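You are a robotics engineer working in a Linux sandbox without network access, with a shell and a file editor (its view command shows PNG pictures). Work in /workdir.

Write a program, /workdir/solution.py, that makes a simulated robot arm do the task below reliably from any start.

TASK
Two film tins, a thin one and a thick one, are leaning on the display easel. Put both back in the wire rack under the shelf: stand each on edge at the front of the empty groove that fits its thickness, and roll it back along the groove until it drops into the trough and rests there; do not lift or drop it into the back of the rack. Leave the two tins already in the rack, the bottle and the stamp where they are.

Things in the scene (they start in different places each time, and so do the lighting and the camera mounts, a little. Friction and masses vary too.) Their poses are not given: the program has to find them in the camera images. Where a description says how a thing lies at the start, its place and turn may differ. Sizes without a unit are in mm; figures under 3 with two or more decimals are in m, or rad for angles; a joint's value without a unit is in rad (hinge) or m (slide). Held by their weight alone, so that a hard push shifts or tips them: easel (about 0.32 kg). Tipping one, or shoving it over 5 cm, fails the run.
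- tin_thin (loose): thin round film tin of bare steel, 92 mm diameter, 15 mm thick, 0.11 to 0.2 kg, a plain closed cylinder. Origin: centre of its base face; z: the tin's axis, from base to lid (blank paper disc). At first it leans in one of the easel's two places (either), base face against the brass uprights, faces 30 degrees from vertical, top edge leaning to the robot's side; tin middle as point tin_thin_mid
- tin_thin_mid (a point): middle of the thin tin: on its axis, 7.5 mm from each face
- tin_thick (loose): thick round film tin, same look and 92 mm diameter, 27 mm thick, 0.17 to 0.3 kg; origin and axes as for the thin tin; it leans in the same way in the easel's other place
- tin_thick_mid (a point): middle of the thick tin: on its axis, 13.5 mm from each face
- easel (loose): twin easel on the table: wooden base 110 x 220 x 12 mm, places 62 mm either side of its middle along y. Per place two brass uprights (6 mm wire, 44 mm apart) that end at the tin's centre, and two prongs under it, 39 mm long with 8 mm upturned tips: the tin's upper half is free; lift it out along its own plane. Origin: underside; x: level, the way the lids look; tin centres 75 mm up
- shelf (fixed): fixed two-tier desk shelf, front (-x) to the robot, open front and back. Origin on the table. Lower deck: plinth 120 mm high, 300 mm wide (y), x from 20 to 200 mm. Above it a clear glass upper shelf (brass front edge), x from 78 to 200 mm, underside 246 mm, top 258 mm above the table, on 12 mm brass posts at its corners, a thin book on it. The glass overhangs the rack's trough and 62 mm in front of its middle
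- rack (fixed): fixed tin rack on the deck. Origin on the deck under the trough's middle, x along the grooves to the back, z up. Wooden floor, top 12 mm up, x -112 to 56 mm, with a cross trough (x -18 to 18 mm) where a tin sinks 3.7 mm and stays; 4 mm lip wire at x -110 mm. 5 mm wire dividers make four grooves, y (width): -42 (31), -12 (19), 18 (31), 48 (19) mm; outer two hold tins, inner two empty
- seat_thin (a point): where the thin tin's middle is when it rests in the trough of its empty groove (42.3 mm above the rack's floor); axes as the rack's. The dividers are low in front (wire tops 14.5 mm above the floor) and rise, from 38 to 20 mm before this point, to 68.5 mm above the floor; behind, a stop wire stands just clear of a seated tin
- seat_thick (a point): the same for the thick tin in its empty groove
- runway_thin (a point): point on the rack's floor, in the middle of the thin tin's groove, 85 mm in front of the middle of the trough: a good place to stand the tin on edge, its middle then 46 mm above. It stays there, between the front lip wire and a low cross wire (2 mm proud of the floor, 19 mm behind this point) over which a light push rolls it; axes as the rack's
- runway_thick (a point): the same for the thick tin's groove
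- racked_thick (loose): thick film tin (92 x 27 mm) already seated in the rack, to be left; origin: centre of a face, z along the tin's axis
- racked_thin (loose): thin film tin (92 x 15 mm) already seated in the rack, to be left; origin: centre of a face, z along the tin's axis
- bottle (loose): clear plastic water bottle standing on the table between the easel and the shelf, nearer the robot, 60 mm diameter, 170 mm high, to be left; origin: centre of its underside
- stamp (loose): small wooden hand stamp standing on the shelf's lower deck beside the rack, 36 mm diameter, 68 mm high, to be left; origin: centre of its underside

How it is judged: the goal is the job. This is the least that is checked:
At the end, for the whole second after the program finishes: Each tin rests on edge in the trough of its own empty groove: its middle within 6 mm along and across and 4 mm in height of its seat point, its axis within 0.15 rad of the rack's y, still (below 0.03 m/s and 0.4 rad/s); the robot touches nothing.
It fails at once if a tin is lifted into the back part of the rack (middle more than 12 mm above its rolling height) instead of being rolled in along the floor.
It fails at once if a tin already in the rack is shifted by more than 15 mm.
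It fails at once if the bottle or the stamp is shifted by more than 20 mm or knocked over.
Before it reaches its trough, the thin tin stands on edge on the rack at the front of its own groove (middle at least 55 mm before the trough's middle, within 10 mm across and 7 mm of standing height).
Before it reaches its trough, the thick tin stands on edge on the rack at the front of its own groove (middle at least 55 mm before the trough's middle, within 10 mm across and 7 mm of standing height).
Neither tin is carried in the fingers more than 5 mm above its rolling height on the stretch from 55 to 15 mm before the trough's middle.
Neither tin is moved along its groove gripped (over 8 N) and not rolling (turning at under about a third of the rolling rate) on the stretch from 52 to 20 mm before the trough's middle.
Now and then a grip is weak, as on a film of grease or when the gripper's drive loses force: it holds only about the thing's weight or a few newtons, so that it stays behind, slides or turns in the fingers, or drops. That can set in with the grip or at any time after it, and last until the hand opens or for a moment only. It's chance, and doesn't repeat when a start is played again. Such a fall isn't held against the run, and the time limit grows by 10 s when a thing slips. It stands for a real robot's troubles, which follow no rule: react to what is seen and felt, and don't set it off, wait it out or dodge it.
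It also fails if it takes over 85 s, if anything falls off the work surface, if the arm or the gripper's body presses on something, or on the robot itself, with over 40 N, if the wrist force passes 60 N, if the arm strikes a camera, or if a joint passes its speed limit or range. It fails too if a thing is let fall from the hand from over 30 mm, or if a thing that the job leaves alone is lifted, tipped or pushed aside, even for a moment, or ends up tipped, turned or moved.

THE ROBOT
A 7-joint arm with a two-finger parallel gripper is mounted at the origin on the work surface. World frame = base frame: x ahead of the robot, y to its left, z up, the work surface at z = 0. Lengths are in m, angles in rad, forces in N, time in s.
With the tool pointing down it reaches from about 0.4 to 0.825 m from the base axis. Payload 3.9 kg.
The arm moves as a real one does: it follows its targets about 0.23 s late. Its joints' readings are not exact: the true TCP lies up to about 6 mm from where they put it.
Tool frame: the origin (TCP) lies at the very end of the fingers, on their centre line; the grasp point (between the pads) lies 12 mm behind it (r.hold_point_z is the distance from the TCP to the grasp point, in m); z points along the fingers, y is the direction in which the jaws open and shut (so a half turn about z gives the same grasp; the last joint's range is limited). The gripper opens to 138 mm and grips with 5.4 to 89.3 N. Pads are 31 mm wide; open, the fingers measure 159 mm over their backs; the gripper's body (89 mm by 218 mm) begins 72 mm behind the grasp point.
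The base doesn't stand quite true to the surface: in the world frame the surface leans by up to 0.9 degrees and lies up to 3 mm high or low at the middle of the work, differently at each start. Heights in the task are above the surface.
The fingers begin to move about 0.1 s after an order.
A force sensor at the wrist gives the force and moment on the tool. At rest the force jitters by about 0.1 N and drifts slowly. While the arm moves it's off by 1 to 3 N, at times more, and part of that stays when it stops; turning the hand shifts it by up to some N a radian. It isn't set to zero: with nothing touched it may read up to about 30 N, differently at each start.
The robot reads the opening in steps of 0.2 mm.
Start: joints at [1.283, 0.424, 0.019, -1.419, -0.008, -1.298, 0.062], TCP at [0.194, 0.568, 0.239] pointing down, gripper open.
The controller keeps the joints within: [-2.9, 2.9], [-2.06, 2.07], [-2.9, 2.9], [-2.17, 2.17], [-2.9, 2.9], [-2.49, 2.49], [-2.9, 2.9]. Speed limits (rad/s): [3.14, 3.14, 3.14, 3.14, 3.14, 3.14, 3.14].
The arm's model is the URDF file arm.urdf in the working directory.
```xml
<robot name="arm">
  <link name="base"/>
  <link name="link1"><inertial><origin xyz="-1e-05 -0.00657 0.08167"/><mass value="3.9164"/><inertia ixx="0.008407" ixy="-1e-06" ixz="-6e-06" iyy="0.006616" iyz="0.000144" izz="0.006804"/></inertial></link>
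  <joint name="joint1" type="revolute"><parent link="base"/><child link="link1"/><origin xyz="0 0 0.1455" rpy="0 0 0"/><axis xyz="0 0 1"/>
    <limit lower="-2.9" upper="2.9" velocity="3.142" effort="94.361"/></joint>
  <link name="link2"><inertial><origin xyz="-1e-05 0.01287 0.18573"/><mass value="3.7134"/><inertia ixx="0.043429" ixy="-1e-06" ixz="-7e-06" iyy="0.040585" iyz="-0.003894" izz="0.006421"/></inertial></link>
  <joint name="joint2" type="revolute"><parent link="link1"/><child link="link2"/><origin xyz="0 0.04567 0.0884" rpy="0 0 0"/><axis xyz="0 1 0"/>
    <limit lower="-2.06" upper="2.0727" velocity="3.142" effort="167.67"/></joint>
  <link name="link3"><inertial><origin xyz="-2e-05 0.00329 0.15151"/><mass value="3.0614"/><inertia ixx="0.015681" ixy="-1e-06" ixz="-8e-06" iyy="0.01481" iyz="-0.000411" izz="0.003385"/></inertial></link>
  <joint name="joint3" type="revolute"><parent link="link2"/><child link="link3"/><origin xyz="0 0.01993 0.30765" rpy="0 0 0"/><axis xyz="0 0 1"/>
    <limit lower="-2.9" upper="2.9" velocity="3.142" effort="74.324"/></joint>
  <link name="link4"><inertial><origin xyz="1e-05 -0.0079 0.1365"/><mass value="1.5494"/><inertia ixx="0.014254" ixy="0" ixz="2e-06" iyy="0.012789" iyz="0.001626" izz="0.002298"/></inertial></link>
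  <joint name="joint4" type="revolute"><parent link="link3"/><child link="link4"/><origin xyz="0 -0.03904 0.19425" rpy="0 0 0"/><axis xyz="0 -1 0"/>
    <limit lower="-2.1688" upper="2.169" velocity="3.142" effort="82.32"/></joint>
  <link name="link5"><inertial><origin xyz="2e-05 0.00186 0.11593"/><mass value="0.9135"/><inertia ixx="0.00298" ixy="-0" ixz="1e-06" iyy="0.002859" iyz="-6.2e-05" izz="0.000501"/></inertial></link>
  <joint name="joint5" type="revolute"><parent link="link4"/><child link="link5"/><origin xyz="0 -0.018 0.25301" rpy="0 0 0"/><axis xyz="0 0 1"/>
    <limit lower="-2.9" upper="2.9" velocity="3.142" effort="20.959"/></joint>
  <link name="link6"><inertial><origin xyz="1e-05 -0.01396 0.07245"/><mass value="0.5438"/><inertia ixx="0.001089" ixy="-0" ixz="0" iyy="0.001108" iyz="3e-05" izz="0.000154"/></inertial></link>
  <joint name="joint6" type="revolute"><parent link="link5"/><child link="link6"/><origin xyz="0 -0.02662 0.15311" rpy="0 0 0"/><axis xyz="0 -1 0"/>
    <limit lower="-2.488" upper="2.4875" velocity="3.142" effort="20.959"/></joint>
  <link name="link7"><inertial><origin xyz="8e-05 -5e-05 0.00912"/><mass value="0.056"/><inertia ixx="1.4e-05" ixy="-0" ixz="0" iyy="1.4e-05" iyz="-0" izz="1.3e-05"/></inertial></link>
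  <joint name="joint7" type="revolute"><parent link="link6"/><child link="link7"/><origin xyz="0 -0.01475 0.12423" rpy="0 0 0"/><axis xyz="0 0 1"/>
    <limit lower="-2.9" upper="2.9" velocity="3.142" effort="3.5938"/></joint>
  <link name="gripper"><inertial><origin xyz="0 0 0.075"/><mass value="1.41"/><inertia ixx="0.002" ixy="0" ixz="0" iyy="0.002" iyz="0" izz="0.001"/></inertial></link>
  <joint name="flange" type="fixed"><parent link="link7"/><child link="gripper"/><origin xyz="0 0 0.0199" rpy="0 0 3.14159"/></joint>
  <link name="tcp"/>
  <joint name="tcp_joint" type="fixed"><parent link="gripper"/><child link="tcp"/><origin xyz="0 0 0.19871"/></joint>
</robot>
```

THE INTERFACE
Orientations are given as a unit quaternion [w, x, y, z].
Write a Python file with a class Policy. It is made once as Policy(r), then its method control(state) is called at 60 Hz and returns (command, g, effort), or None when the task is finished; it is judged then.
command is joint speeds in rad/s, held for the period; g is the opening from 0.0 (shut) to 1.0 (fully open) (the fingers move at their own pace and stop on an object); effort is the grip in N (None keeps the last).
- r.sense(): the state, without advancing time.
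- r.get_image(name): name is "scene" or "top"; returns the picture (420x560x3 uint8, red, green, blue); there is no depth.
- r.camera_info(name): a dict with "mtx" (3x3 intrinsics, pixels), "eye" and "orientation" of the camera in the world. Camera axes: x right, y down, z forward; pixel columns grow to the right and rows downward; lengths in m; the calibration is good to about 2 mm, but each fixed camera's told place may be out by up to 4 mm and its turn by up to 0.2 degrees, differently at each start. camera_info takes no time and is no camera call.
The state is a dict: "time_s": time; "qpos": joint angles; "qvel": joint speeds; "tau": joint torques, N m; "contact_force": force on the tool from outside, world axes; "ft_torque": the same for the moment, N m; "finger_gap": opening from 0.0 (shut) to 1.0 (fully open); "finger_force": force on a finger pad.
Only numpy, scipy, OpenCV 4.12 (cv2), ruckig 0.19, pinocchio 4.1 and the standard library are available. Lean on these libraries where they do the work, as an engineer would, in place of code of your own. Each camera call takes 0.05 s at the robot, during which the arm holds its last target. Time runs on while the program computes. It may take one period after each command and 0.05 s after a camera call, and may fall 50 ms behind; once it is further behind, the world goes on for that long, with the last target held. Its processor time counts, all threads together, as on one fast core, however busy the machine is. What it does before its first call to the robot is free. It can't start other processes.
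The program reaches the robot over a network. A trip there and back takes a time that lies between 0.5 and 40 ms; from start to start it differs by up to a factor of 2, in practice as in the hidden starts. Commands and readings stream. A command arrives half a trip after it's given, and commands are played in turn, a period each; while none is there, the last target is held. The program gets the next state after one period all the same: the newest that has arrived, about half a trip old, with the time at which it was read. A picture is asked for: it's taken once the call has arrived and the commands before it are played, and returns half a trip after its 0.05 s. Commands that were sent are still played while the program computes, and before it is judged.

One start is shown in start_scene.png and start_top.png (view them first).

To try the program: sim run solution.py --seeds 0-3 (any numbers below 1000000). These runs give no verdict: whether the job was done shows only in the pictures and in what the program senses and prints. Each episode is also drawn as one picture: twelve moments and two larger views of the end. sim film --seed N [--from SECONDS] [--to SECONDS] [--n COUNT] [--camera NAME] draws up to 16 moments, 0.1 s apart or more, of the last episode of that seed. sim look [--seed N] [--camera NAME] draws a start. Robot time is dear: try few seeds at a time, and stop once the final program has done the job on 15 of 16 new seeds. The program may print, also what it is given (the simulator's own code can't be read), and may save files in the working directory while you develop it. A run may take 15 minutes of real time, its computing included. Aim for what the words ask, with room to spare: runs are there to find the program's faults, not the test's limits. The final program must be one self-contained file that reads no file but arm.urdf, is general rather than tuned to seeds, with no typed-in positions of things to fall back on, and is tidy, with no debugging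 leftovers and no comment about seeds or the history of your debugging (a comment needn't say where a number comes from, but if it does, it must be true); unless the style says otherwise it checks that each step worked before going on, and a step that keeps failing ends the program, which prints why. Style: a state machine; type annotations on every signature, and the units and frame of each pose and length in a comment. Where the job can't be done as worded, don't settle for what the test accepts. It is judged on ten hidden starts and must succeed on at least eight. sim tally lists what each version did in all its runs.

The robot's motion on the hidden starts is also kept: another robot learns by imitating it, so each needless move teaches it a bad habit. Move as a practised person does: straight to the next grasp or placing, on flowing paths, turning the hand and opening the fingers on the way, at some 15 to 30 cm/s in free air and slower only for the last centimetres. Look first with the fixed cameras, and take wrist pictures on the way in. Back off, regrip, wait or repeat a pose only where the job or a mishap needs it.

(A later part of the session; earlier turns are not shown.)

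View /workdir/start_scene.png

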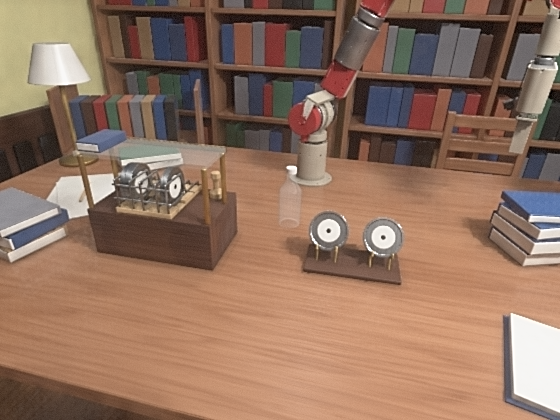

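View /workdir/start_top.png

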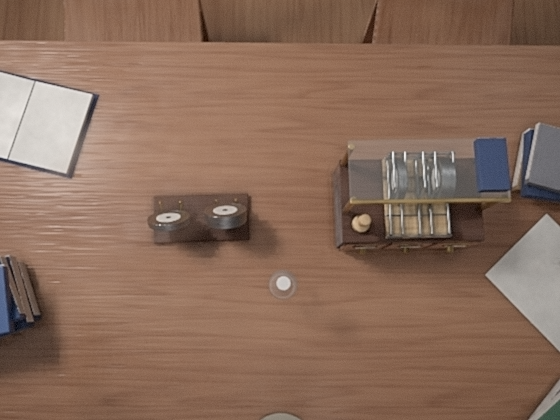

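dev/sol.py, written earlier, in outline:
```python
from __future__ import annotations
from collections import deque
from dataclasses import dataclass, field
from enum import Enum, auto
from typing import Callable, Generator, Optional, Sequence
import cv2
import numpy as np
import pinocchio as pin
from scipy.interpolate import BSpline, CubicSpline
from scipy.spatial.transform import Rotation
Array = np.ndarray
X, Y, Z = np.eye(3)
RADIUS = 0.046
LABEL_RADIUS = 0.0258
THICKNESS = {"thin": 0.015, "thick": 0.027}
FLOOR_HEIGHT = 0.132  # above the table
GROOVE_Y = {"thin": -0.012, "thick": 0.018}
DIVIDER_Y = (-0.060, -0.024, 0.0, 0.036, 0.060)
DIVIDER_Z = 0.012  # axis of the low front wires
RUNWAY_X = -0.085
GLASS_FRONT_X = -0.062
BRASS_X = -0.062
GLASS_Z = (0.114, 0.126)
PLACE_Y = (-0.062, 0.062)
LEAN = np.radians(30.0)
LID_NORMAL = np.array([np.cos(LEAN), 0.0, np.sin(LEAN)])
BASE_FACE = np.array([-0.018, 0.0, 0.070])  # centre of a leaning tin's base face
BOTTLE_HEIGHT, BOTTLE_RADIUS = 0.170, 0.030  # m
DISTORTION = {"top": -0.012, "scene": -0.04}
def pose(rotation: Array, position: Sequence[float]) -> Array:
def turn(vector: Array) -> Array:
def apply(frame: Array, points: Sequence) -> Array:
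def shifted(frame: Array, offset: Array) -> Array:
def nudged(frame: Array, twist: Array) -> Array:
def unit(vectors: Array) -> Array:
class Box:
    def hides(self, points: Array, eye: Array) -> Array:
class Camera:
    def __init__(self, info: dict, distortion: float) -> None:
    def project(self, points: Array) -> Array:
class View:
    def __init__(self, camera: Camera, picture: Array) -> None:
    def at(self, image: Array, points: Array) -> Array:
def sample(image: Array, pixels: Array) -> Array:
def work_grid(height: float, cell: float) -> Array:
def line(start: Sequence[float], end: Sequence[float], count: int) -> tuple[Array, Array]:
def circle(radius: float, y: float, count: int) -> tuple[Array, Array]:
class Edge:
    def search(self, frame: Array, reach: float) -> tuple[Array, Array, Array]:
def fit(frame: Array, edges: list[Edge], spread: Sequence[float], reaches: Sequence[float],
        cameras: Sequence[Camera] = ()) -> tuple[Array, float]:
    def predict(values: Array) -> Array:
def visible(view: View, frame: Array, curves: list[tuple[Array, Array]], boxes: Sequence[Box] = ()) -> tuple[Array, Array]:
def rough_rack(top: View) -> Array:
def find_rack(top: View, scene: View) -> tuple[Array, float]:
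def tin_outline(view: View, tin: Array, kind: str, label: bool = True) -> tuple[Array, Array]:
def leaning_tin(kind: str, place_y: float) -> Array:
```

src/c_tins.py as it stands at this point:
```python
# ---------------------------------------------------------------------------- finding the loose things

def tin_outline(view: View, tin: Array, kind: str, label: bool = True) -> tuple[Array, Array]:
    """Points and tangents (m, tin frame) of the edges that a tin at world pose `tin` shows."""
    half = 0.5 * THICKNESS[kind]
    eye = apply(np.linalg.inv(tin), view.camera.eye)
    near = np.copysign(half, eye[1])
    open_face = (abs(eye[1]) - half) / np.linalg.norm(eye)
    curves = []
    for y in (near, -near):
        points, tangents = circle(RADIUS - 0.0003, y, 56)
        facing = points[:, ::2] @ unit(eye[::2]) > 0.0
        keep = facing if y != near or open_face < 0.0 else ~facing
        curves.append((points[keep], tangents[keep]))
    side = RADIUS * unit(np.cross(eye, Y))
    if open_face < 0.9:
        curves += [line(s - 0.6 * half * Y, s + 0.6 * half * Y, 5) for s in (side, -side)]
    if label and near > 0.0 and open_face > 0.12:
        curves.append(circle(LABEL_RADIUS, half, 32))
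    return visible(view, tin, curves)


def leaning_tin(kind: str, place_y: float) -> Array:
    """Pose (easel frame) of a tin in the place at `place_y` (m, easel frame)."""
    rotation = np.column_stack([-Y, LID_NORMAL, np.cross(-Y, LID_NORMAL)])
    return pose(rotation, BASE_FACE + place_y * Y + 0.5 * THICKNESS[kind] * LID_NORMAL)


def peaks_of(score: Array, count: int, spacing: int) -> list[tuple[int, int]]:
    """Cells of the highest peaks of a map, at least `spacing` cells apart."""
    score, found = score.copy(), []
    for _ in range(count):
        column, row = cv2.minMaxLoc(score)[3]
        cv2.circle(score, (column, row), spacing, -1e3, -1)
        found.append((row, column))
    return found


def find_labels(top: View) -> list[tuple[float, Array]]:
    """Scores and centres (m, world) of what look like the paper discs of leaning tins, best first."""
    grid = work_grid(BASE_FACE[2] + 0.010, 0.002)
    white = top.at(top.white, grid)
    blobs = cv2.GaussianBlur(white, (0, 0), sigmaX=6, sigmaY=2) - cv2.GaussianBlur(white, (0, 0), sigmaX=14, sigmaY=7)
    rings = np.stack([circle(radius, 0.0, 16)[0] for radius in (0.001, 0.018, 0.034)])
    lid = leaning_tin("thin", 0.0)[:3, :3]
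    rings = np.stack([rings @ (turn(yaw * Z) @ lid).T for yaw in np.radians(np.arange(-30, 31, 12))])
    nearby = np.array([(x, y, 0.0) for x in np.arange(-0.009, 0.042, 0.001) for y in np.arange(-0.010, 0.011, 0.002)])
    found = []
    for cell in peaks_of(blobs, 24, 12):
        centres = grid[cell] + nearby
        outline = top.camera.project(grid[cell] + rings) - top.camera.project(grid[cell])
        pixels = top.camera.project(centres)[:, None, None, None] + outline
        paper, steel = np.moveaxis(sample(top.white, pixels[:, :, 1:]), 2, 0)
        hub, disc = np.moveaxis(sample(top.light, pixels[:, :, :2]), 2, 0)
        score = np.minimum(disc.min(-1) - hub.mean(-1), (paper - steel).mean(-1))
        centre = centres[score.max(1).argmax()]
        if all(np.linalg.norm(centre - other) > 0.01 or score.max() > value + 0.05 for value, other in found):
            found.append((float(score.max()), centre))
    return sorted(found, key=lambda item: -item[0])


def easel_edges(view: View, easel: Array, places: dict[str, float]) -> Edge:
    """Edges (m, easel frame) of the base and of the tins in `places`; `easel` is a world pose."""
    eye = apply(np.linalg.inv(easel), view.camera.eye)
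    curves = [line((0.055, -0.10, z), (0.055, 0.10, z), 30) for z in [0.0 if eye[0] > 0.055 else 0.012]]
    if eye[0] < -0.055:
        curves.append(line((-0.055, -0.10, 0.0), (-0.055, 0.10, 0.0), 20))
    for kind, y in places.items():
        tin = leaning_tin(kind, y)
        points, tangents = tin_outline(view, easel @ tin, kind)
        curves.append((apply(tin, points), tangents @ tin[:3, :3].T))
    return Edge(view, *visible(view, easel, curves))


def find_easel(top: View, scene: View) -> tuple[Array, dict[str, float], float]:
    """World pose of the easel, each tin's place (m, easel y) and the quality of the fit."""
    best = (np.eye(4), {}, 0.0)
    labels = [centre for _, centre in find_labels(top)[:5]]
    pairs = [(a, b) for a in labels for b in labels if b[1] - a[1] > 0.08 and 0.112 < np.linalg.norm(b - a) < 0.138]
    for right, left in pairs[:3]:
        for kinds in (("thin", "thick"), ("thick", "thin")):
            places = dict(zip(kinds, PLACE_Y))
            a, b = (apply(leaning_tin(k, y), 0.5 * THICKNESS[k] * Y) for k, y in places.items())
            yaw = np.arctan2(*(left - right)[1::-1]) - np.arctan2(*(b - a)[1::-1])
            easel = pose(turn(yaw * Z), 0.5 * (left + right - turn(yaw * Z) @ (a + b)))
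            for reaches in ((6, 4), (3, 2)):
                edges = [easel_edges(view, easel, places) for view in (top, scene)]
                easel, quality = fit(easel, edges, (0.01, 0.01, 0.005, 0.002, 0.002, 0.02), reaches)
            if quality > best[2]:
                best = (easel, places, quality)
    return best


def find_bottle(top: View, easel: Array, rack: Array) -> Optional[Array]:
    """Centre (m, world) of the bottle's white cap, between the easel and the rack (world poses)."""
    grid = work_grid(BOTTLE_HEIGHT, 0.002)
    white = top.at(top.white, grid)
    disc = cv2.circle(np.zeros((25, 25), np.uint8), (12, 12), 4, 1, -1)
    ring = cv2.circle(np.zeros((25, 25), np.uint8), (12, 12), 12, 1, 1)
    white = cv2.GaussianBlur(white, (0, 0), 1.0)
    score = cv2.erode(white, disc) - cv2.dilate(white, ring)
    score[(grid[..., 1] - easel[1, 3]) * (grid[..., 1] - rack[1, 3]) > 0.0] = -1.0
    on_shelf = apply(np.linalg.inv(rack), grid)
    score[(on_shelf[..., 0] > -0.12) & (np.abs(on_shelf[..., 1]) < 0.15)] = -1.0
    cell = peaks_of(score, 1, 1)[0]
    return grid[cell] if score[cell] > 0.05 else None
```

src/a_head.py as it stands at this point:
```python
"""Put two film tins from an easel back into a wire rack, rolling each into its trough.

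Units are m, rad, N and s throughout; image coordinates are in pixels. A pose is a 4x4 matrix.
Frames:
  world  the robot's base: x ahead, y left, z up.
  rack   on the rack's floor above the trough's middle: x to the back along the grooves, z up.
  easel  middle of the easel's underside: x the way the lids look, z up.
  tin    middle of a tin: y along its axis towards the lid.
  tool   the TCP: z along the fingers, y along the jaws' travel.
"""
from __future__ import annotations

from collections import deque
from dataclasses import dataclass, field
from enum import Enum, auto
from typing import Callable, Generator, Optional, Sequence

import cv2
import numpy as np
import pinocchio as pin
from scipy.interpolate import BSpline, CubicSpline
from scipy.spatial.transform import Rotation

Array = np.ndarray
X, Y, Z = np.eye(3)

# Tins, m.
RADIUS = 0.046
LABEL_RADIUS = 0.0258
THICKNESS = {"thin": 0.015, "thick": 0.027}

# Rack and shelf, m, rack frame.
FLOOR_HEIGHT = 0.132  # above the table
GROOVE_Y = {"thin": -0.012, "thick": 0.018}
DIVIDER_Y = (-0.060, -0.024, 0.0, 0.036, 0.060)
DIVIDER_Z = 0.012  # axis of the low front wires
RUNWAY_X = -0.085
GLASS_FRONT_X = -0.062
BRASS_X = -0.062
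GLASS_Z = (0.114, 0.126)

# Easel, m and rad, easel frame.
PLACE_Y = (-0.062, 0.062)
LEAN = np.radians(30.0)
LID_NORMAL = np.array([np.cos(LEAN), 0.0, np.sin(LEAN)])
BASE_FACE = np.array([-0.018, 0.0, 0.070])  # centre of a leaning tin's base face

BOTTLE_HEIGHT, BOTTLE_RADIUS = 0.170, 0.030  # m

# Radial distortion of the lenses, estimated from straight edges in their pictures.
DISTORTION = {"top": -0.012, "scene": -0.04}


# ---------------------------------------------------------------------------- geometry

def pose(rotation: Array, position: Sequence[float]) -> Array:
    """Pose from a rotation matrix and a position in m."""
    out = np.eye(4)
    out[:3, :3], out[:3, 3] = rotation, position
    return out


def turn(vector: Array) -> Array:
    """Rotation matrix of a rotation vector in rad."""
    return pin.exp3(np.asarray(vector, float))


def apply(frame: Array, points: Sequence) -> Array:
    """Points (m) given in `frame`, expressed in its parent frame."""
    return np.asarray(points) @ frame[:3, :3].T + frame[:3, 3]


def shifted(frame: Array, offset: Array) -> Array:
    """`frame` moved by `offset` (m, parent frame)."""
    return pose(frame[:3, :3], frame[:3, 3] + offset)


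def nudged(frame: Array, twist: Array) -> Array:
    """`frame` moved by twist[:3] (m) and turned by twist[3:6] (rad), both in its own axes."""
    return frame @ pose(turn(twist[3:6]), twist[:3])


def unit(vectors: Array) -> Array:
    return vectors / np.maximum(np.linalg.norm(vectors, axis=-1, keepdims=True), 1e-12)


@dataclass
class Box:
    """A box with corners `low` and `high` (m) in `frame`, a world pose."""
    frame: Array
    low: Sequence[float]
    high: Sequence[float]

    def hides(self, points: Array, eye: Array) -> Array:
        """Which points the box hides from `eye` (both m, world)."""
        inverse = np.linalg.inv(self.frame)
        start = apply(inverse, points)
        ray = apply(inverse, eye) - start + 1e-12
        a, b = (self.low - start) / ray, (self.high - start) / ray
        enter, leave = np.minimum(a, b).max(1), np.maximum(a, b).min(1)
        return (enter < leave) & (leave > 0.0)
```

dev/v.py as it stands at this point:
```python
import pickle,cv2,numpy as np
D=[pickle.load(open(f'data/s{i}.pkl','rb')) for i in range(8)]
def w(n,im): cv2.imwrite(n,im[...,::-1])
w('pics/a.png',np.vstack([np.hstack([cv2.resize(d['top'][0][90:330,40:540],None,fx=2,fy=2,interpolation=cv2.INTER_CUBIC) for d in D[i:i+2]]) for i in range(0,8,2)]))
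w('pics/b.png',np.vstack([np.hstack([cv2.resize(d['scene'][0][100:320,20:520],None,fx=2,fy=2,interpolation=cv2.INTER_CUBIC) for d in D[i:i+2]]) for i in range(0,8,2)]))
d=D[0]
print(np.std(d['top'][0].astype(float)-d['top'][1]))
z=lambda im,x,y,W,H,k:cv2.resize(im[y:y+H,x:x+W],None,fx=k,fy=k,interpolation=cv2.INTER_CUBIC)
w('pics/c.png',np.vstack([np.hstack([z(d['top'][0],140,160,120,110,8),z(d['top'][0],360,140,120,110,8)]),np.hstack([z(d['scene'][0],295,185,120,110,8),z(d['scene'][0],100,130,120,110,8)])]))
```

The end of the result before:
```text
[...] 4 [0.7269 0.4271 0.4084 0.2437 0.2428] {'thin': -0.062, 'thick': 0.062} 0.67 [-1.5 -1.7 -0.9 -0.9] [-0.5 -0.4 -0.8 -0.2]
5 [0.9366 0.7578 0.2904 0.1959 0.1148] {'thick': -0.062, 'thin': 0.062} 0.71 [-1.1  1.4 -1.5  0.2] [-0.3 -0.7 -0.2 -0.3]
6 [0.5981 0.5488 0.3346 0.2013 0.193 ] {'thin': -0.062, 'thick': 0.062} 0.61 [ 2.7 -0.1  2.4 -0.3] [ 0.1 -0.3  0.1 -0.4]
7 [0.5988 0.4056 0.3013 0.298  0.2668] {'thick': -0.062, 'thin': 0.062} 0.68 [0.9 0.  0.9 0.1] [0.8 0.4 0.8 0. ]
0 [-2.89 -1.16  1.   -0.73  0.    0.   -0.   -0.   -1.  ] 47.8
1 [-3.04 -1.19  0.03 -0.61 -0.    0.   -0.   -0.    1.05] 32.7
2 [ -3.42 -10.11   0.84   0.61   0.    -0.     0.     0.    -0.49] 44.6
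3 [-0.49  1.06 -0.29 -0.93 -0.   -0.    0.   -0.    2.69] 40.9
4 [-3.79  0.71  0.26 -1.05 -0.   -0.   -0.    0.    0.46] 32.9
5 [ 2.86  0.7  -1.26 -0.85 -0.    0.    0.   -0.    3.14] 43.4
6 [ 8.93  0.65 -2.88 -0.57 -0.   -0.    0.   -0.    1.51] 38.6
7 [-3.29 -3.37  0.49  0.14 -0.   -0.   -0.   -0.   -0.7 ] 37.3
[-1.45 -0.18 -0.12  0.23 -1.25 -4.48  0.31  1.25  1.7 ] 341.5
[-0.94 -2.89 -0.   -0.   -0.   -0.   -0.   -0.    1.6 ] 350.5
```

```bash
cd /workdir; sed -i 's/"top": -0.012, "scene": -0.04/"top": -0.01, "scene": -0.035/; s/\[-0.018, 0.0, 0.070\]/[-0.018, 0.0, 0.071]/' src/a_head.py
python3 - <<'E'
s=open('src/c_tins.py').read()
s=s.replace('''            for reaches in ((6, 4), (3, 2)):
                edges = [easel_edges(view, easel, places) for view in (top, scene)]
                easel, quality = fit(easel, edges, (0.01, 0.01, 0.005, 0.002, 0.002, 0.02), reaches)
            if quality > best[2]:
                best = (easel, places, quality)
    return best
''','''            easel, quality = fit_easel(top, scene, easel, places)
            if quality > best[2]:
                best = (easel, places, quality)
    easel, places, quality = best
    if places:
        easel, quality = fit_easel(top, scene, easel, places)
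    return easel, places, quality
''').replace('''def find_easel(''','''def fit_easel(top: View, scene: View, easel: Array, places: dict[str, float]) -> tuple[Array, float]:
    """Refined world pose of the easel and the quality of the fit; makes the two cameras agree on it."""
    edges = [easel_edges(view, easel, places) for view in (top, scene)]
    return fit(shifted(easel, -easel[2, 3] * Z), edges, (0.01, 0.01, 0.003, 0.003, 0.003, 0.03),
               (6, 5, 3, 2, 2), (top.camera, scene.camera))


def find_easel(''')
s+='''def hand_boxes(tool: Array, opening: float, margin: float = 0.0) -> list[Box]:
    """Boxes round the fingers, the gripper's body and the wrist; `tool` is a world pose, lengths in m."""
    half = 0.5 * opening
    corners = [((-0.0155, half, -0.084), (0.0155, half + 0.016, 0.0)),
               ((-0.0155, -half - 0.016, -0.084), (0.0155, -half, 0.0)),
               ((-0.0445, -0.109, -0.200), (0.0445, 0.109, -0.0835)),
               ((-0.055, -0.055, -0.400), (0.055, 0.055, -0.200))]
    return [Box(tool, np.subtract(low, margin), np.add(high, margin)) for low, high in corners]


def track_tin(views: Sequence[View], tin: Array, kind: str, boxes: Sequence[Box], spread: Sequence[float]) -> tuple[Array, float]:
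    edges = [Edge(v, *visible(v, tin, [tin_outline(v, tin, kind)], boxes)) for v in views]
    return fit(tin, edges, spread, (6, 5, 4, 3, 2, 2))


'''
open('src/c_tins.py','w').write(s)
E
cat > src/d_arm.py <<'E'
# ---------------------------------------------------------------------------- the arm

PERIOD = 1.0 / 60.0  # s
FULL_OPENING = 0.138  # m
JOINT_RANGE = np.array([2.9, 2.06, 2.9, 2.168, 2.9, 2.487, 2.9]) - 0.025  # rad, either way
TRAVEL_SPEED = 0.30  # m/s, of the TCP
JOINT_SPEED = 1.4  # rad/s


class Arm:
    """Kinematics and paths; poses are those of the tool in the world frame."""

    def __init__(self) -> None:
        self.model = pin.buildModelFromUrdf("arm.urdf")
        self.data = self.model.createData()
        self.tcp = self.model.getFrameId("tcp")

    def forward(self, joints: Array) -> Array:
        pin.framesForwardKinematics(self.model, self.data, joints)
        return self.data.oMf[self.tcp].homogeneous

    def inverse(self, target: Array, joints: Array, relax: bool = True) -> tuple[Array, float]:
        """Joint angles near `joints` for a pose, and the miss (m). `relax` also brings the elbow upright."""
        weights = np.array([1.0, 1.0, 1.0, 0.2, 0.2, 0.2])
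        for step in range(30):
            now = self.forward(joints)
            error = weights * np.concatenate([target[:3, 3] - now[:3, 3], pin.log3(target[:3, :3] @ now[:3, :3].T)])
            relaxing = relax and step < 4
            if np.linalg.norm(error) < 1e-5 and not relaxing:
                break
            jacobian = weights[:, None] * pin.computeFrameJacobian(
                self.model, self.data, joints, self.tcp, pin.LOCAL_WORLD_ALIGNED)
            change = np.zeros(7)
            change[2] = -0.5 * joints[2] * relaxing
            change += jacobian.T @ np.linalg.solve(jacobian @ jacobian.T + 1e-5 * np.eye(6), error - jacobian @ change)
            joints = np.clip(joints + change / max(1.0, np.abs(change).max() / 0.4), -JOINT_RANGE, JOINT_RANGE)
        return joints, float(np.linalg.norm(error))

    def reaches(self, target: Array, joints: Array, spare: float = 0.04) -> bool:
        """Whether a pose can be taken from `joints` with `spare` rad left in every joint."""
        joints, miss = self.inverse(target, joints)
        return miss < 1e-3 and bool(np.all(np.abs(joints) < JOINT_RANGE - spare))

    def path(self, start: Array, poses: Sequence[Array]) -> Array:
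        """Joint angles along a smooth curve from `start`, drawn towards each pose and ending on the last."""
        knots = [start]
        for target in poses:
            knots.append(self.inverse(target, knots[-1])[0])
        degree = min(2, len(knots) - 1)
        spans = np.concatenate([np.zeros(degree), np.linspace(0, 1, len(knots) - degree + 1), np.ones(degree)])
        return BSpline(spans, np.array(knots), degree)(np.linspace(0.0, 1.0, 20 * len(knots)))

    def timed(self, path: Array, speed: Callable[[Array, Array], Array]) -> Array:
        """One joint target per period along a path. `speed` gives m/s from the metres gone and left."""
        points = np.array([self.forward(joints)[:3, 3] for joints in path])
        lengths = np.linalg.norm(np.diff(points, axis=0), axis=1)
        gone = np.concatenate([[0.0], np.cumsum(lengths)])
        lengths = np.maximum(lengths, np.abs(np.diff(path, axis=0)).max(1) * TRAVEL_SPEED / JOINT_SPEED) + 1e-9
        limit = np.minimum(speed(gone, gone[-1] - gone), TRAVEL_SPEED)
        limit[[0, -1]] = 0.0
        acceleration = 1.0  # m/s^2
        for i, length in enumerate(lengths):
            limit[i + 1] = min(limit[i + 1], (limit[i] ** 2 + 2.0 * acceleration * length) ** 0.5)
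        for i, length in reversed(list(enumerate(lengths))):
            limit[i] = min(limit[i], (limit[i + 1] ** 2 + 2.0 * acceleration * length) ** 0.5)
        times = np.concatenate([[0.0], np.cumsum(2.0 * lengths / (limit[1:] + limit[:-1]))])
        window = np.hanning(13)[1:-1]
        ticks = PERIOD * np.arange(2 - len(window), int(times[-1] / PERIOD) + len(window) + 1)
        return np.column_stack([np.convolve(np.interp(ticks, times, angles), window / window.sum(), "valid")
                                for angles in path.T])


def easing(first: float, last: float) -> Callable[[Array, Array], Array]:
    """Speed rule that leaves at `first` and arrives at `last` (m/s), and is fast in between."""
    return lambda gone, left: np.minimum(first + 4.0 * gone, last + 4.0 * left)


def block(frame: Array, low: Sequence[float], high: Sequence[float]) -> Array:
    """Points (m, world) over the faces of a box with corners `low` and `high` (m, in `frame`)."""
    axes = [np.linspace(a, b, 2 + int((b - a) / 0.02)) for a, b in zip(low, high)]
    points = np.stack(np.meshgrid(*axes), -1).reshape(-1, 3)
    return apply(frame, points[np.any((points == low) | (points == high), axis=1)])


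def clearance(tool: Array, opening: float, points: Array, loaded: bool = False) -> float:
    """Distance (m) from the hand at world pose `tool`, with a tin if `loaded`, to points (m, world)."""
    local = (points - tool[:3, 3]) @ tool[:3, :3]
    local = local[(np.abs(local[:, 0]) < 0.13) & (np.abs(local[:, 1]) < 0.17) & (local[:, 2] < 0.13)]
    boxes = hand_boxes(tool, opening) + [Box(tool, (-0.046, -0.014, -0.035), (0.046, 0.014, 0.065))] * loaded
    gaps = [np.linalg.norm(local - np.clip(local, box.low, box.high), axis=1).min(initial=0.06) for box in boxes]
    return float(min(gaps))


E
cat > src/e_pol.py <<'E'
# ---------------------------------------------------------------------------- the job

GRIP_FORCE = 45.0  # N
TIP_TO_MIDDLE = 0.014  # m, from the fingertips to the middle of a held tin


class State(Enum):
    SURVEY = auto()
    PICK = auto()
    CARRY = auto()
    STAND = auto()
    ROLL = auto()
    CHECK = auto()
    LEAVE = auto()
    DONE = auto()


class Failure(Exception):
    """A step can't be done; the message says why."""


Steps = Generator[None, None, State]


def pitched(pitch: float) -> Array:
    """Tool rotation (rack frame), jaws across the grooves, fingers `pitch` rad from straight down to the back."""
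    return turn((np.pi - pitch) * Y)


class Policy:
    def __init__(self, r: object) -> None:
        self.arm = Arm()
        self.robot = r
        self.now = r.sense()
        self.joints = np.array(self.now["qpos"])  # rad, the target last sent
        self.opening, self.effort = FULL_OPENING, GRIP_FORCE
        self.forces = deque(maxlen=12)
        self.cameras = {site: [Camera(r.camera_info(n), k) for n, k in DISTORTION.items()] for site in ("rack", "easel")}
        self.state = State.SURVEY
        self.steps = self.run()

    def control(self, state: dict):
        self.now = state
        self.forces.append(np.array(state["contact_force"]))
        before = self.joints
        try:
            next(self.steps)
        except StopIteration:
            return None
        return (self.joints - before) / PERIOD, self.opening / FULL_OPENING, self.effort

    def run(self):
        try:
            while self.state is not State.DONE:
                self.state = yield from getattr(self, self.state.name.lower())()
        except Failure as failure:
            print(f"Stopped in {self.state.name}: {failure}")

    @property
    def tool(self): return self.arm.forward(np.array(self.now["qpos"]))
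    @property
    def aim(self): return self.arm.forward(self.joints)
    @property
    def gap(self): return self.now["finger_gap"] * FULL_OPENING

    def look(self):
        self.pictures = [self.robot.get_image(name) for name in DISTORTION]

    def views(self, site):
        return [View(c, p) for c, p in zip(self.cameras[site], self.pictures)]

    def follow(self, path, speed):
        for self.joints in self.arm.timed(path, speed):
            yield

    def wait(self, s):
        for _ in range(int(s / PERIOD)):
            yield

    def survey(self):
        self.look()
        self.rack, q = find_rack(*self.views("rack"))
        views = self.views("easel")
        self.easel, self.places, q2 = find_easel(*views)
        cap = find_bottle(views[0], self.easel, self.rack)
        print(q, q2, self.places, cap)
        ring = circle(BOTTLE_RADIUS, 0.0, 12)[0][:, [0, 2, 1]]
        self.obstacles = np.concatenate([cap + ring - d * Z for d in np.arange(0, 0.15, 0.02)] + [
            block(self.rack, (-0.065, -0.15, -0.012), (0.06, 0.15, 0.128)),
            block(self.rack, (-0.05, -0.15, 0.126), (0.06, -0.08, 0.145)),
            block(self.rack, (-0.135, -0.15, -0.132), (-0.065, 0.15, 0.0)),
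            block(self.rack, (-0.12, 0.085, 0.0), (-0.065, 0.14, 0.058))])
        yield
        return State.PICK

    def pick(self):
        self.kind = max(self.places, key=lambda k: abs(apply(self.easel, self.places[k] * Y)[1] - self.rack[1, 3]))
        tin = self.easel @ leaning_tin(self.kind, self.places[self.kind])
        side = np.sign(self.easel[1, 3] - self.rack[1, 3])
        opening = THICKNESS[self.kind] + 0.036
        options = []
        for swing in np.radians(np.arange(0, 51, 5)):
            up = tin[:3, :3] @ turn(-side * swing * Y) @ Z
            jaws = side * tin[:3, 1]
            grasp = pose(np.column_stack([np.cross(jaws, -up), jaws, -up]), tin[:3, 3] + (TIP_TO_MIDDLE + 0.010 * swing) * up)
            lifted = shifted(grasp, 0.06 * tin[:3, 2])
            if all(self.arm.reaches(p, self.joints) for p in (grasp, lifted, shifted(grasp, 0.06 * up))):
                room = min(clearance(p, opening, self.obstacles) for p in (grasp, shifted(grasp, 0.03 * tin[:3, 2]), lifted))
                options.append((room, grasp))
                if room > 0.025:
                    break
        room, grasp = max(options, key=lambda o: o[0])
        print(self.kind, "swing", np.degrees(swing), room)
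        start = self.aim
        for rise in np.arange(0, 0.25, 0.02):
            poses = [shifted(grasp, -d * grasp[:3, 2]) for d in (0.11, 0.05, 0.025, 0.0)]
            poses[0] = shifted(poses[0], rise * Z)
            if len(self.places) == 1:
                back = shifted(start, self.rack[:3, :3] @ [-0.03, 0, 0.02])
                poses = [back, shifted(back, self.rack[:3, :3] @ [-0.03, 0, 0.03 + rise * 0.7])] + poses
            path = self.arm.path(self.joints, poses)
            if min(clearance(self.arm.forward(j), opening, self.obstacles) for j in path[30:-40:3]) > min(0.03, room):
                break
        print("rise", rise, path[-1])
        targets = self.arm.timed(path, easing(0.15, 0.05))
        for i, self.joints in enumerate(targets):
            if i > 0.4 * len(targets):
                self.opening = opening
            yield
        yield from self.wait(0.3)
        self.look()
        self.opening, self.effort = 0.0, 15.0
        yield from self.wait(0.6)
        self.effort = GRIP_FORCE
        yield from self.wait(0.2)
        print("gap", self.gap)
        self.held = np.linalg.inv(grasp) @ tin
        self.room = room
        return State.CARRY

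    def over_groove(self, x, lift):
        tool = self.rack @ pose(pitched(self.pitch), [x, GROOVE_Y[self.kind], RADIUS + lift])
        return tool @ pose(np.eye(3), -self.held[:3, 3])

    def carry(self):
        start = self.aim
        up = (start @ self.held)[:3, 2]
        for self.pitch in np.radians(np.arange(38, 13, -2)):
            if all(self.arm.reaches(self.over_groove(*p), self.joints) for p in ((-0.115, 0.03), (-0.095, 0.0))):
                break
        hover = self.over_groove(-0.115, 0.032)
        for rise in np.arange(0, 0.25, 0.02):
            poses = [shifted(start, 0.03 * up), shifted(start, 0.06 * up), shifted(start, 0.09 * up + (0.04 + rise) * Z),
                     self.over_groove(-0.15, 0.06 + 0.6 * rise), hover]
            path = self.arm.path(self.joints, poses)
            if min(clearance(self.arm.forward(j), 0.03, self.obstacles, True) for j in path[45:-22:3]) > 0.025:
                break
        print("pitch", np.degrees(self.pitch), "rise", rise, path[-1])
        yield from self.follow(path, easing(0.06, 0.08))
        yield from self.wait(0.6)
        if self.gap < 0.01:
            self.look()
            raise Failure("lost")
        return State.STAND

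    def stand(self):
        self.look()
        guess = self.tool @ self.held
        tin, q = track_tin(self.views("rack"), guess, self.kind, hand_boxes(self.tool, self.gap, 0.003), (0.006,) * 3 + (0.003, 1e-6, 0.003))
        print("seen", self.rack[:3, :3].T @ (tin - guess)[:3, 3], q)
        error = tin[:3, 3] - (self.aim @ self.held)[:3, 3]
        rest = np.mean(self.forces, 0)
        path = self.arm.path(self.joints, [shifted(self.over_groove(*p), -error) for p in ((-0.10, 0.022), (-0.086, 0.014), (-0.086, 0.004), (-0.086, -0.008))])
        for self.joints in self.arm.timed(path, lambda gone, left: np.where(left > 0.035, 0.05, 0.015)):
            yield
            if (self.forces[-1] - rest)[2] > 5:
                break
        print("touch", apply(np.linalg.inv(self.rack), (self.tool @ self.held)[:3, 3] + (tin - guess)[:3, 3]), self.forces[-1] - rest)
        for _ in range(3):
            self.joints = self.arm.inverse(shifted(self.aim, 0.001 * Z), self.joints, False)[0]
            yield
        yield from self.wait(0.4)
        self.look()
        self.error = (tin - guess)[:3, 3]
        self.opening = THICKNESS[self.kind] + 0.02
        yield from self.wait(0.4)
        return State.ROLL

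    def pusher(self, x, z, pitch):
        return shifted(self.rack @ pose(pitched(pitch), [x, GROOVE_Y[self.kind], z]) @ pose(np.eye(3), [0.0155, 0, 0]), self.error)

    def roll(self):
        for low in np.radians(np.arange(30, 3, -2)):
            if self.arm.reaches(self.pusher(-0.148, 0.036, low), self.joints):
                break
        print("low", np.degrees(low))
        path = self.arm.path(self.joints, [self.pusher(-0.13, 0.07, low), self.pusher(-0.148, 0.06, low), self.pusher(-0.146, 0.036, low)])
        yield from self.follow(path, easing(0.1, 0.1))
        self.opening, self.effort = 0.0, 10
        yield from self.wait(0.5)
        self.look()
        poses = []
        for f in np.linspace(0, 1, 8):
            x = -0.088 + 0.078 * f
            a = np.radians(-14 + 54 * f)
            poses.append(self.pusher(x - RADIUS * np.cos(a), RADIUS * (1 + np.sin(a)), low + f * (np.radians(38) - low)))
        yield from self.follow(self.arm.path(self.joints, poses), lambda g, l: 0.05 + 0 * g)
        yield from self.wait(0.4)
        return State.CHECK

    def check(self):
        self.look()
        del self.places[self.kind]
        yield
        if self.places:
            e = self.easel
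            self.easel, q = fit_easel(*self.views("easel"), self.easel, self.places)
            print("easel moved", (self.easel - e)[:3, 3], q)
            return State.PICK
        return State.LEAVE

    def leave(self):
        yield from self.follow(self.arm.path(self.joints, [shifted(self.aim, self.rack[:3, :3] @ [-0.04, 0, 0.03])]), easing(0.1, 0.1))
        return State.DONE
E
cat > dev/log.py <<'E'

import pickle as _pk
np.set_printoptions(precision=4,suppress=True,linewidth=200)
_P=Policy
class Policy(_P):
    def __init__(s,r):
        s.L=[];s.I=[];s._st=None;super().__init__(r);s.info={n:r.camera_info(n) for n in DISTORTION}
    def look(s,*a):
        o=super().look(*a);s.I.append(dict(t=s.now['time_s'],state=s.state.name,pics=list(s.pictures),tool=s.tool,gap=s.gap,**{k:getattr(s,k,None) for k in('held','kind','rack','easel')}));return o
    def control(s,st):
        try: o=super().control(st)
        except Exception:
            import traceback;print(traceback.format_exc());o=None
        s.L.append((dict(st),s.joints,s.opening,s.state.name))
        if s.state!=s._st: s._st=s.state;print('%.1f'%st['time_s'],s.state.name)
        if o is None:
            f='data/r_%d.pkl'%(s.info['top']['eye'][0]*1e6);print(f);_pk.dump(dict(L=s.L,I=s.I,info=s.info),open(f,'wb'))
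        return o
E
cat > dev/go.sh <<'E'
cd /workdir; cat src/*.py > dev/sol.py; cat dev/sol.py dev/log.py > dev/run.py
[ -z "$1" ] && exit
sim run dev/run.py --seeds $1 | tee dev/out.txt | cut -c1-220
awk '/^seed/{s=$2;sub(":","",s)} /data\/r_/{system("mv "$1" data/run"s".pkl")}' dev/out.txt
E
sh dev/go.sh; cd /workdir; python3 -c "
import sys;sys.path.insert(0,'dev')
from sol import *
a=Arm();q=np.array([1.283, 0.424, 0.019, -1.419, -0.008, -1.298, 0.062]);print(a.forward(q).round(2),a.inverse(pose(pitched(.5),[.5,.2,.2]),q))"
```

```text
[[ 0.32  0.95  0.    0.19]
 [ 0.95 -0.32  0.    0.57]
 [ 0.   -0.   -1.    0.24]
 [ 0.    0.    0.    1.  ]] (array([ 0.71501597,  0.12831782, -0.1173109 , -2.10121181, -0.51378208,
       -0.55026715, -2.14742223]), 6.647973532525373e-08)
```

```bash
cd /workdir; sed -i 's/return turn((np.pi - pitch) \* Y)/return turn(-pitch * Y) @ turn(np.pi * X)/; s/pose(np.eye(3), \[0.0155, 0, 0\])/pose(np.eye(3), [-0.0155, 0, 0])/' src/e_pol.py; sh dev/go.sh
cat > dev/dry.py <<'E'
import sys,pickle,time
from sol import *
np.set_printoptions(precision=3,suppress=True,linewidth=200)
class R:
    def __init__(s,i): s.d=pickle.load(open(f'data/s{i}.pkl','rb'))
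    def sense(s): return s.d['s']
    def get_image(s,n): return s.d[n][0]
    def camera_info(s,n): return s.d[n+'_i']
for i in range(8):
    r=R(i);p=Policy(r);st=dict(r.sense());n=0;vm=0;st['finger_gap']=.15
    while (o:=p.control(st)) is not None:
        st['qpos']=p.joints;n+=1;vm=max(vm,abs(o[0]).max())
    print('==',i,n/60,vm)
E
python3 dev/dry.py | grep -v 'gap\|seen\|touch'
```

```text
0.6215509458250585 0.6942829648384975 {'thick': -0.062, 'thin': 0.062} [ 0.378 -0.012  0.17 ]
thick swing 5.0 0.06
rise 0.0 [ 1.963 -1.88  -0.63  -2.099 -1.679 -2.052  2.094]
pitch 14.0 rise 0.18 [ 2.875 -1.004 -1.219 -1.658 -1.184 -1.864  1.744]
low 4.0
easel moved [0.001 0.001 0.   ] 0.7555725091397786
Traceback (most recent call last):
  File "/workdir/dev/dry.py", line 11, in <module>
    while (o:=p.control(st)) is not None:
              ~~~~~~~~~^^^^
  File "/workdir/dev/sol.py", line 564, in control
    next(self.steps)
    ~~~~^^^^^^^^^^^^
  File "/workdir/dev/sol.py", line 572, in run
    self.state = yield from getattr(self, self.state.name.lower())()
                 ^^^^^^^^^^^^^^^^^^^^^^^^^^^^^^^^^^^^^^^^^^^^^^^^^^^
  File "/workdir/dev/sol.py", line 629, in pick
    room, grasp = max(options, key=lambda o: o[0])
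                  ~~~^^^^^^^^^^^^^^^^^^^^^^^^^^^^^
ValueError: max() iterable argument is empty
```

```bash
cd /workdir; python3 - <<'E'
s=open('src/d_arm.py').read()
s=s.replace('''        for step in range(30):
''','''        if relax:
            joints = joints.copy()
            old, new = (apply(frame, -0.34 * Z) for frame in (self.forward(joints), target))  # m, world: the wrist
            joints[0] += np.arctan2(new[1], new[0]) - np.arctan2(old[1], old[0])
            spin = self.forward(joints)[:3, :3].T @ target[:3, :3]
            joints[6] = np.angle(np.exp(1j * joints[6]) * complex(spin[0, 0] + spin[1, 1], spin[1, 0] - spin[0, 1]))
        for step in range(20):
''')
open('src/d_arm.py','w').write(s)
E
sh dev/go.sh; python3 dev/dry.py | grep -v 'gap\|seen\|touch\|easel m'
```

```text
0.6215509458250585 0.6942829648384975 {'thick': -0.062, 'thin': 0.062} [ 0.378 -0.012  0.17 ]
thick swing 0.0 0.06
rise 0.0 [-0.639  0.336  0.017 -2.057  0.808 -0.476  0.161]
pitch 38.0 rise 0.22 [ 0.826  0.173 -0.016 -2.062 -0.866 -0.684  1.562]
low 28.0
thin swing 25.0 0.06
rise 0.18 [-0.669  0.43   0.007 -2.001  0.901 -0.911  0.03 ]
pitch 38.0 rise 0.12 [ 0.775  0.122 -0.003 -2.114 -0.868 -0.662  1.533]
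low 28.0
== 0 34.15 1.3999998684901356
0.5041149801911101 0.5734314200765844 {'thin': -0.062, 'thick': 0.062} [ 0.434 -0.016  0.17 ]
thick swing 0.0 0.06
rise 0.0 [ 0.787  0.465 -0.032 -2.    -0.897 -0.493  0.069]
pitch 38.0 rise 0.2 [-0.514  0.135  0.006 -1.998  0.72  -0.57  -1.154]
low 29.999999999999996
thin swing 5.0 0.06
rise 0.1 [ 0.704  0.38  -0.102 -2.143 -1.023 -0.433  0.085]
pitch 38.0 rise 0.18 [-0.572  0.17   0.002 -1.953  0.735 -0.612 -1.21 ]
low 29.999999999999996
== 1 31.566666666666666 1.1566369164755397
0.7223648245965687 0.7122018503282679 {'thin': -0.062, 'thick': 0.062} [ 0.398 -0.022  0.17 ]
thin swing 14.999999999999998 0.06
rise 0.0 [-0.7    0.375  0.013 -2.04   0.944 -0.598  0.238]
pitch 38.0 rise 0.08 [ 0.634  0.074 -0.042 -2.143 -0.857 -0.518  1.379]
low 22.0
thick swing 35.0 0.050232081016375114
rise 0.12 [-0.657  0.485  0.006 -1.995  1.104 -0.897  0.102]
pitch 38.0 rise 0.14 [ 0.649  0.097  0.009 -2.143 -0.862 -0.566  1.429]
low 26.0
== 2 33.85 1.3999998659772912
0.7938038799311821 0.5849262369506315 {'thick': -0.062, 'thin': 0.062} [0.388 0.014 0.17 ]
thin swing 5.0 0.06
rise 0.0 [ 0.846  0.418 -0.022 -2.098 -0.942 -0.587  0.188]
pitch 29.999999999999996 rise 0.2 [-0.497  0.051 -0.008 -2.031  0.427 -0.646 -0.812]
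low 20.0
thick swing 20.0 0.06
rise 0.14 [ 0.77   0.421 -0.011 -2.143 -0.95  -0.791  0.171]
pitch 29.999999999999996 rise 0.18 [-0.409  0.017 -0.022 -2.065  0.382 -0.621 -0.712]
low 20.0
== 3 31.8 1.3315620217914759
0.679010995782224 0.6432370950923586 {'thin': -0.062, 'thick': 0.062} [0.44 0.02 0.17]
thin swing 0.0 0.06
rise 0.0 [-0.649  0.372  0.033 -2.019  0.609 -0.313  0.642]
pitch 38.0 rise 0.2 [ 0.686  0.072 -0.089 -2.143 -0.91  -0.52   1.437]
low 18.0
thick swing 20.0 0.06
rise 0.14 [-0.641  0.414  0.01  -1.972  0.968 -0.64   0.315]
pitch 38.0 rise 0.22 [ 0.695  0.097 -0.033 -2.143 -0.91  -0.568  1.483]
low 22.0
== 4 36.68333333333333 1.3997930707454043
0.6778669246433361 0.700240873504992 {'thick': -0.062, 'thin': 0.062} [ 0.374 -0.054  0.17 ]
thin swing 0.0 0.06
rise 0.0 [ 0.718  0.492 -0.021 -1.955 -0.856 -0.613  0.209]
pitch 38.0 rise 0.2 [-0.561  0.114 -0.002 -2.029  0.687 -0.505 -1.04 ]
low 29.999999999999996
thick swing 5.0 0.06
rise 0.1 [ 0.605  0.381 -0.023 -2.143 -0.946 -0.595  0.223]
pitch 36.0 rise 0.18 [-0.459  0.091 -0.015 -2.041  0.554 -0.49  -0.848]
low 29.999999999999996
== 5 31.466666666666665 1.1740320773576374
0.6385187677629354 0.5499309326688161 {'thin': -0.062, 'thick': 0.062} [ 0.456 -0.084  0.17 ]
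thin swing 10.0 0.06
rise 0.0 [-0.742  0.35   0.011 -2.059  0.865 -0.646  0.094]
pitch 38.0 rise 0.1 [ 0.466  0.099 -0.029 -2.143 -0.83  -0.374  1.166]
low 22.0
thick swing 50.0 0.0055666484616978765
rise 0.1 [-0.782  0.681  0.005 -1.805  0.897 -1.33  -0.031]
pitch 38.0 rise 0.24 [ 0.527  0.108 -0.016 -2.143 -0.845 -0.428  1.233]
low 26.0
== 6 35.766666666666666 1.3999998576454908
0.7020549064807386 0.6647107137046815 {'thick': -0.062, 'thin': 0.062} [0.384 0.01  0.17 ]
thin swing 5.0 0.06
rise 0.0 [ 0.754  0.402 -0.059 -2.132 -1.059 -0.33  -0.106]
pitch 29.999999999999996 rise 0.16 [-0.396  0.076  0.004 -2.012  0.307 -0.58  -0.545]
low 24.000000000000004
thick swing 14.999999999999998 0.06
rise 0.1 [ 0.633  0.395 -0.094 -2.143 -1.212 -0.402 -0.073]
pitch 29.999999999999996 rise 0.16 [-0.31   0.053 -0.006 -2.039  0.247 -0.558 -0.429]
low 24.000000000000004
== 7 30.616666666666667 1.119566202045419
```

```bash
cd /workdir; python3 - <<'E'
s=open('src/d_arm.py').read()
a=s.index("    def inverse");b=s.index("    def path")
s=s[:a]+'''    def inverse(self, target: Array, joints: Optional[Array] = None) -> tuple[Array, float]:
        """Joint angles for a pose, near `joints` or else near the working posture, and the miss (m)."""
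        if joints is None:
            joints = WORKING_POSTURE.copy()
            old, new = (apply(frame, -0.34 * Z) for frame in (self.forward(joints), target))  # m, world: the wrist
            joints[0] += np.arctan2(new[1], new[0]) - np.arctan2(old[1], old[0])
            spin = self.forward(joints)[:3, :3].T @ target[:3, :3]
            joints[6] = np.arctan2(spin[1, 0] - spin[0, 1], spin[0, 0] + spin[1, 1])
        weights = np.array([1.0, 1.0, 1.0, 0.2, 0.2, 0.2])
        for _ in range(16):
            now = self.forward(joints)
            error = weights * np.concatenate([target[:3, 3] - now[:3, 3], pin.log3(target[:3, :3] @ now[:3, :3].T)])
            if np.linalg.norm(error) < 2e-6:
                break
            jacobian = weights[:, None] * pin.computeFrameJacobian(
                self.model, self.data, joints, self.tcp, pin.LOCAL_WORLD_ALIGNED)
            jacobian[:, 2] = 0.0
            change = jacobian.T @ np.linalg.solve(jacobian @ jacobian.T + 1e-5 * np.eye(6), error)
            joints = np.clip(joints + change / max(1.0, np.abs(change).max() / 0.4), -JOINT_RANGE, JOINT_RANGE)
        return joints, float(np.linalg.norm(error))

    def reaches(self, *targets: Array) -> bool:
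        """Whether all the poses can be taken with some range left in every joint."""
        for target in targets:
            joints, miss = self.inverse(target)
            if miss > 1e-3 or np.any(np.abs(joints) > JOINT_RANGE - 0.04) or joints[5] > -0.25:
                return False
        return True

'''+s[b:]
s=s.replace('''        knots = [start]
        for target in poses:
            knots.append(self.inverse(target, knots[-1])[0])
''','''        knots = [start] + [self.inverse(target)[0] for target in poses]
''')
s=s.replace("TRAVEL_SPEED = ","# Joint 3 stays turned: that sets the offset shoulder back and lets the hand work nearer the base.\nWORKING_POSTURE = np.array([0.5, 0.3, -0.6, -1.9, 0.0, -0.9, 0.0])  # rad\nTRAVEL_SPEED = ",1)
open('src/d_arm.py','w').write(s)
s=open('src/c_tins.py').read()
s=s.replace("    cell = peaks_of(score, 1, 1)[0]","    on_easel = apply(np.linalg.inv(easel), grid)\n    score[(on_easel[..., 0] > -0.065) & (np.abs(on_easel[..., 1]) < 0.125)] = -1.0\n    cell = peaks_of(score, 1, 1)[0]")
open('src/c_tins.py','w').write(s)
s=open('src/a_head.py').read()
s=s.replace("def unit(",'''def blend(a: Array, b: Array, share: float) -> Array:
    """The pose that lies `share` of the way from pose `a` to pose `b`."""
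    rotation = a[:3, :3] @ turn(share * pin.log3(a[:3, :3].T @ b[:3, :3]))
    return pose(rotation, a[:3, 3] + share * (b[:3, 3] - a[:3, 3]))


def raised(frame: Array, height: float) -> Array:
    """A world pose lifted to at least `height` (m, world)."""
    return shifted(frame, max(height - frame[2, 3], 0.0) * Z)


def unit(''')
open('src/a_head.py','w').write(s)
s=open('src/e_pol.py').read()
s=s.replace("self.arm.reaches(p, self.joints)","self.arm.reaches(p)").replace("(*p), self.joints)","(*p))").replace("low), self.joints)","low))").replace("self.joints, False)","self.joints)")
s=s.replace('''shifted(start, 0.09 * up + (0.04 + rise) * Z),
                     self.over_groove(-0.15, 0.06 + 0.6 * rise), hover]''','''raised(blend(shifted(start, 0.10 * up), hover, 0.12), 0.2 + rise),
                     raised(blend(start, self.over_groove(-0.15, 0.06), 0.92), 0.2 + rise), hover]''')
open('src/e_pol.py','w').write(s)
E
sh dev/go.sh; python3 dev/dry.py | grep -v 'gap\|seen\|touch\|easel m'|cut -c1-110; sh dev/go.sh 1-1
```

```text
0.6215509458250585 0.6942829648384975 {'thick': -0.062, 'thin': 0.062} [ 0.378 -0.012  0.17 ]
thick swing 0.0 0.06
rise 0.0 [-0.181  0.487 -0.6   -1.965  1.145 -0.701 -0.105]
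pitch 38.0 rise 0.2 [ 1.327  0.301 -0.6   -1.977 -0.62  -0.584  1.373]
low 29.999999999999996
thin swing 10.0 0.06
rise 0.14 [-0.05   0.431 -0.6   -2.07   1.17  -0.777 -0.069]
pitch 38.0 rise 0.18 [ 1.304  0.248 -0.6   -2.031 -0.667 -0.57   1.38 ]
low 29.999999999999996
== 0 33.416666666666664 1.399999740722453
0.5041149801911101 0.5734314200765844 {'thin': -0.062, 'thick': 0.062} [ 0.434 -0.016  0.17 ]
thick swing 0.0 0.06
rise 0.0 [ 1.216  0.636 -0.6   -1.872 -0.148 -0.38  -0.557]
pitch 38.0 rise 0.16 [-0.005  0.256 -0.6   -1.913  0.934 -0.678 -1.319]
low 29.999999999999996
thin swing 5.0 0.06
rise 0.1 [ 1.118  0.533 -0.6   -2.078 -0.419 -0.298 -0.426]
pitch 38.0 rise 0.16 [-0.081  0.295 -0.6   -1.867  0.962 -0.737 -1.381]
low 29.999999999999996
== 1 31.15 1.2062185963760508
0.7223648245965687 0.7122018503282679 {'thin': -0.062, 'thick': 0.062} [ 0.398 -0.022  0.17 ]
thin swing 0.0 0.06
rise 0.0 [-0.015  0.443 -0.6   -2.055  1.163 -0.438  0.243]
pitch 36.0 rise 0.16 [ 1.138  0.195 -0.6   -2.072 -0.563 -0.481  1.124]
low 26.0
thick swing 25.0 0.030152274487746766
rise 0.08 [-0.102  0.537 -0.6   -1.992  1.322 -0.94   0.055]
pitch 38.0 rise 0.16 [ 1.204  0.219 -0.6   -2.067 -0.657 -0.488  1.273]
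low 29.999999999999996
== 2 32.63333333333333 1.3999998714136725
0.7938038799311821 0.5849262369506315 {'thick': -0.062, 'thin': 0.062} [0.388 0.014 0.17 ]
thin swing 0.0 0.06
rise 0.0 [ 1.275  0.549 -0.6   -2.047 -0.364 -0.311 -0.329]
pitch 38.0 rise 0.16 [-0.016  0.122 -0.6   -2.041  0.835 -0.596 -1.224]
low 28.0
thick swing 20.0 0.06
rise 0.14 [ 1.232  0.592 -0.6   -2.049 -0.553 -0.595 -0.162]
pitch 38.0 rise 0.16 [ 0.09   0.069 -0.6   -2.083  0.74  -0.528 -1.076]
low 29.999999999999996
== 3 32.333333333333336 1.3999998393906599
0.679010995782224 0.6432370950923586 {'thin': -0.062, 'thick': 0.062} [0.44 0.02 0.17]
thin swing 0.0 0.06
rise 0.0 [-0.2    0.528 -0.6   -1.911  1.128 -0.554  0.214]
pitch 34.0 rise 0.16 [ 1.138  0.188 -0.6   -2.061 -0.529 -0.517  1.09 ]
low 26.0
thick swing 0.0 0.06
rise 0.1 [ 0.109  0.473 -0.6   -1.994  1.028 -0.381  0.536]
pitch 36.0 rise 0.16 [ 1.196  0.222 -0.6   -2.056 -0.613 -0.509  1.228]
low 29.999999999999996
== 4 33.06666666666667 1.3988029837468625
0.6778669246433361 0.700240873504992 {'thick': -0.062, 'thin': 0.062} [ 0.374 -0.054  0.17 ]
thin swing 0.0 0.06
rise 0.0 [ 1.141  0.666 -0.6   -1.835 -0.221 -0.481 -0.308]
pitch 38.0 rise 0.16 [-0.048  0.23  -0.6   -1.943  0.902 -0.601 -1.21 ]
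low 29.999999999999996
thick swing 5.0 0.06
rise 0.1 [ 1.07   0.546 -0.6   -2.043 -0.44  -0.437 -0.202]
pitch 38.0 rise 0.16 [ 0.041  0.194 -0.6   -1.98   0.844 -0.54  -1.107]
low 29.999999999999996
== 5 31.75 1.3999998234444322
0.6385187677629354 0.5499309326688161 {'thin': -0.062, 'thick': 0.062} [0.438 0.022 0.17 ]
thin swing 0.0 0.06
rise 0.0 [-0.151  0.425 -0.6   -2.07   1.176 -0.602 -0.074]
pitch 36.0 rise 0.06 [ 0.983  0.228 -0.6   -2.043 -0.381 -0.364  0.773]
low 29.999999999999996
thick swing 14.999999999999998 0.06
rise 0.12 [-0.074  0.426 -0.6   -2.092  1.189 -0.827 -0.048]
pitch 36.0 rise 0.24 [ 1.041  0.249 -0.6   -2.018 -0.414 -0.393  0.858]
low 29.999999999999996
== 6 32.06666666666667 1.3999997712835832
0.7020549064807386 0.6647107137046815 {'thick': -0.062, 'thin': 0.062} [0.384 0.01  0.17 ]
thin swing 10.0 0.06
rise 0.0 [ 1.244  0.594 -0.6   -1.979 -0.335 -0.305 -0.666]
pitch 38.0 rise 0.16 [ 0.112  0.14  -0.6   -2.026  0.743 -0.486 -0.97 ]
low 29.999999999999996
thick swing 0.0 0.054490576083123306
rise 0.12 [ 0.853  0.489 -0.6   -2.001  0.809 -0.268 -2.154]
pitch 38.0 rise 0.14 [ 0.214  0.116 -0.6   -2.058  0.649 -0.424 -0.817]
low 29.999999999999996
== 7 32.61666666666667 1.3999278017408445
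seed 1: ran (33.47 s, 0.23 s of it while the program computed)
  peaks (forces smoothed over 0.04 s; joint_speed as a share of its limit): {'wrist_N': 9.46, 'joint_speed': 0.39}
  printed:
    0.5114650773762065 0.5688075592060596 {'thin': -0.062, 'thick': 0.062} [ 0.434 -0.016  0.17 ]
    0.0 SURVEY
    thick swing 0.0 0.06
    rise 0.0 [ 1.216   0.6361 -0.6    -1.872  -0.1492 -0.38   -0.5552]
    0.4 PICK
    gap 0.02687780200610554
    pitch 38.0 rise 0.16 [-0.0074  0.2571 -0.6    -1.9125  0.9364 -0.6798 -1.321 ]
    3.8 CARRY
    seen [-0.0019  0.0045  0.006 ] 0.44693808897085996
    7.5 STAND
    touch [-0.0827  0.0171  0.0512] [-2.0905  0.0921  6.8591]
    low 29.999999999999996
    11.2 ROLL
    15.5 CHECK
    easel moved [-0.0013 -0.0018 -0.0001] 0.6262748720959241
    thin swing 5.0 0.06
    rise 0.1 [ 1.1148  0.5292 -0.6    -2.0845 -0.4243 -0.2905 -0.4313]
    15.6 PICK
    gap 0.014864238988225033
    pitch 38.0 rise 0.16 [-0.0838  0.2957 -0.6    -1.867   0.9643 -0.7388 -1.3823]
    19.6 CARRY
    seen [-0.0053  0.0009 -0.0011] 0.4438212993461933
    23.0 STAND
    touch [-0.0842 -0.0125  0.0426] [-1.9865 -0.96    6.1036]
    low 29.999999999999996
    27.1 ROLL
    31.4 CHECK
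    31.5 LEAVE
    32.2 DONE
    data/r_324333.pkl
seed 1 drawn, picture: /workdir/pics/film_9_1.png
1 run
```

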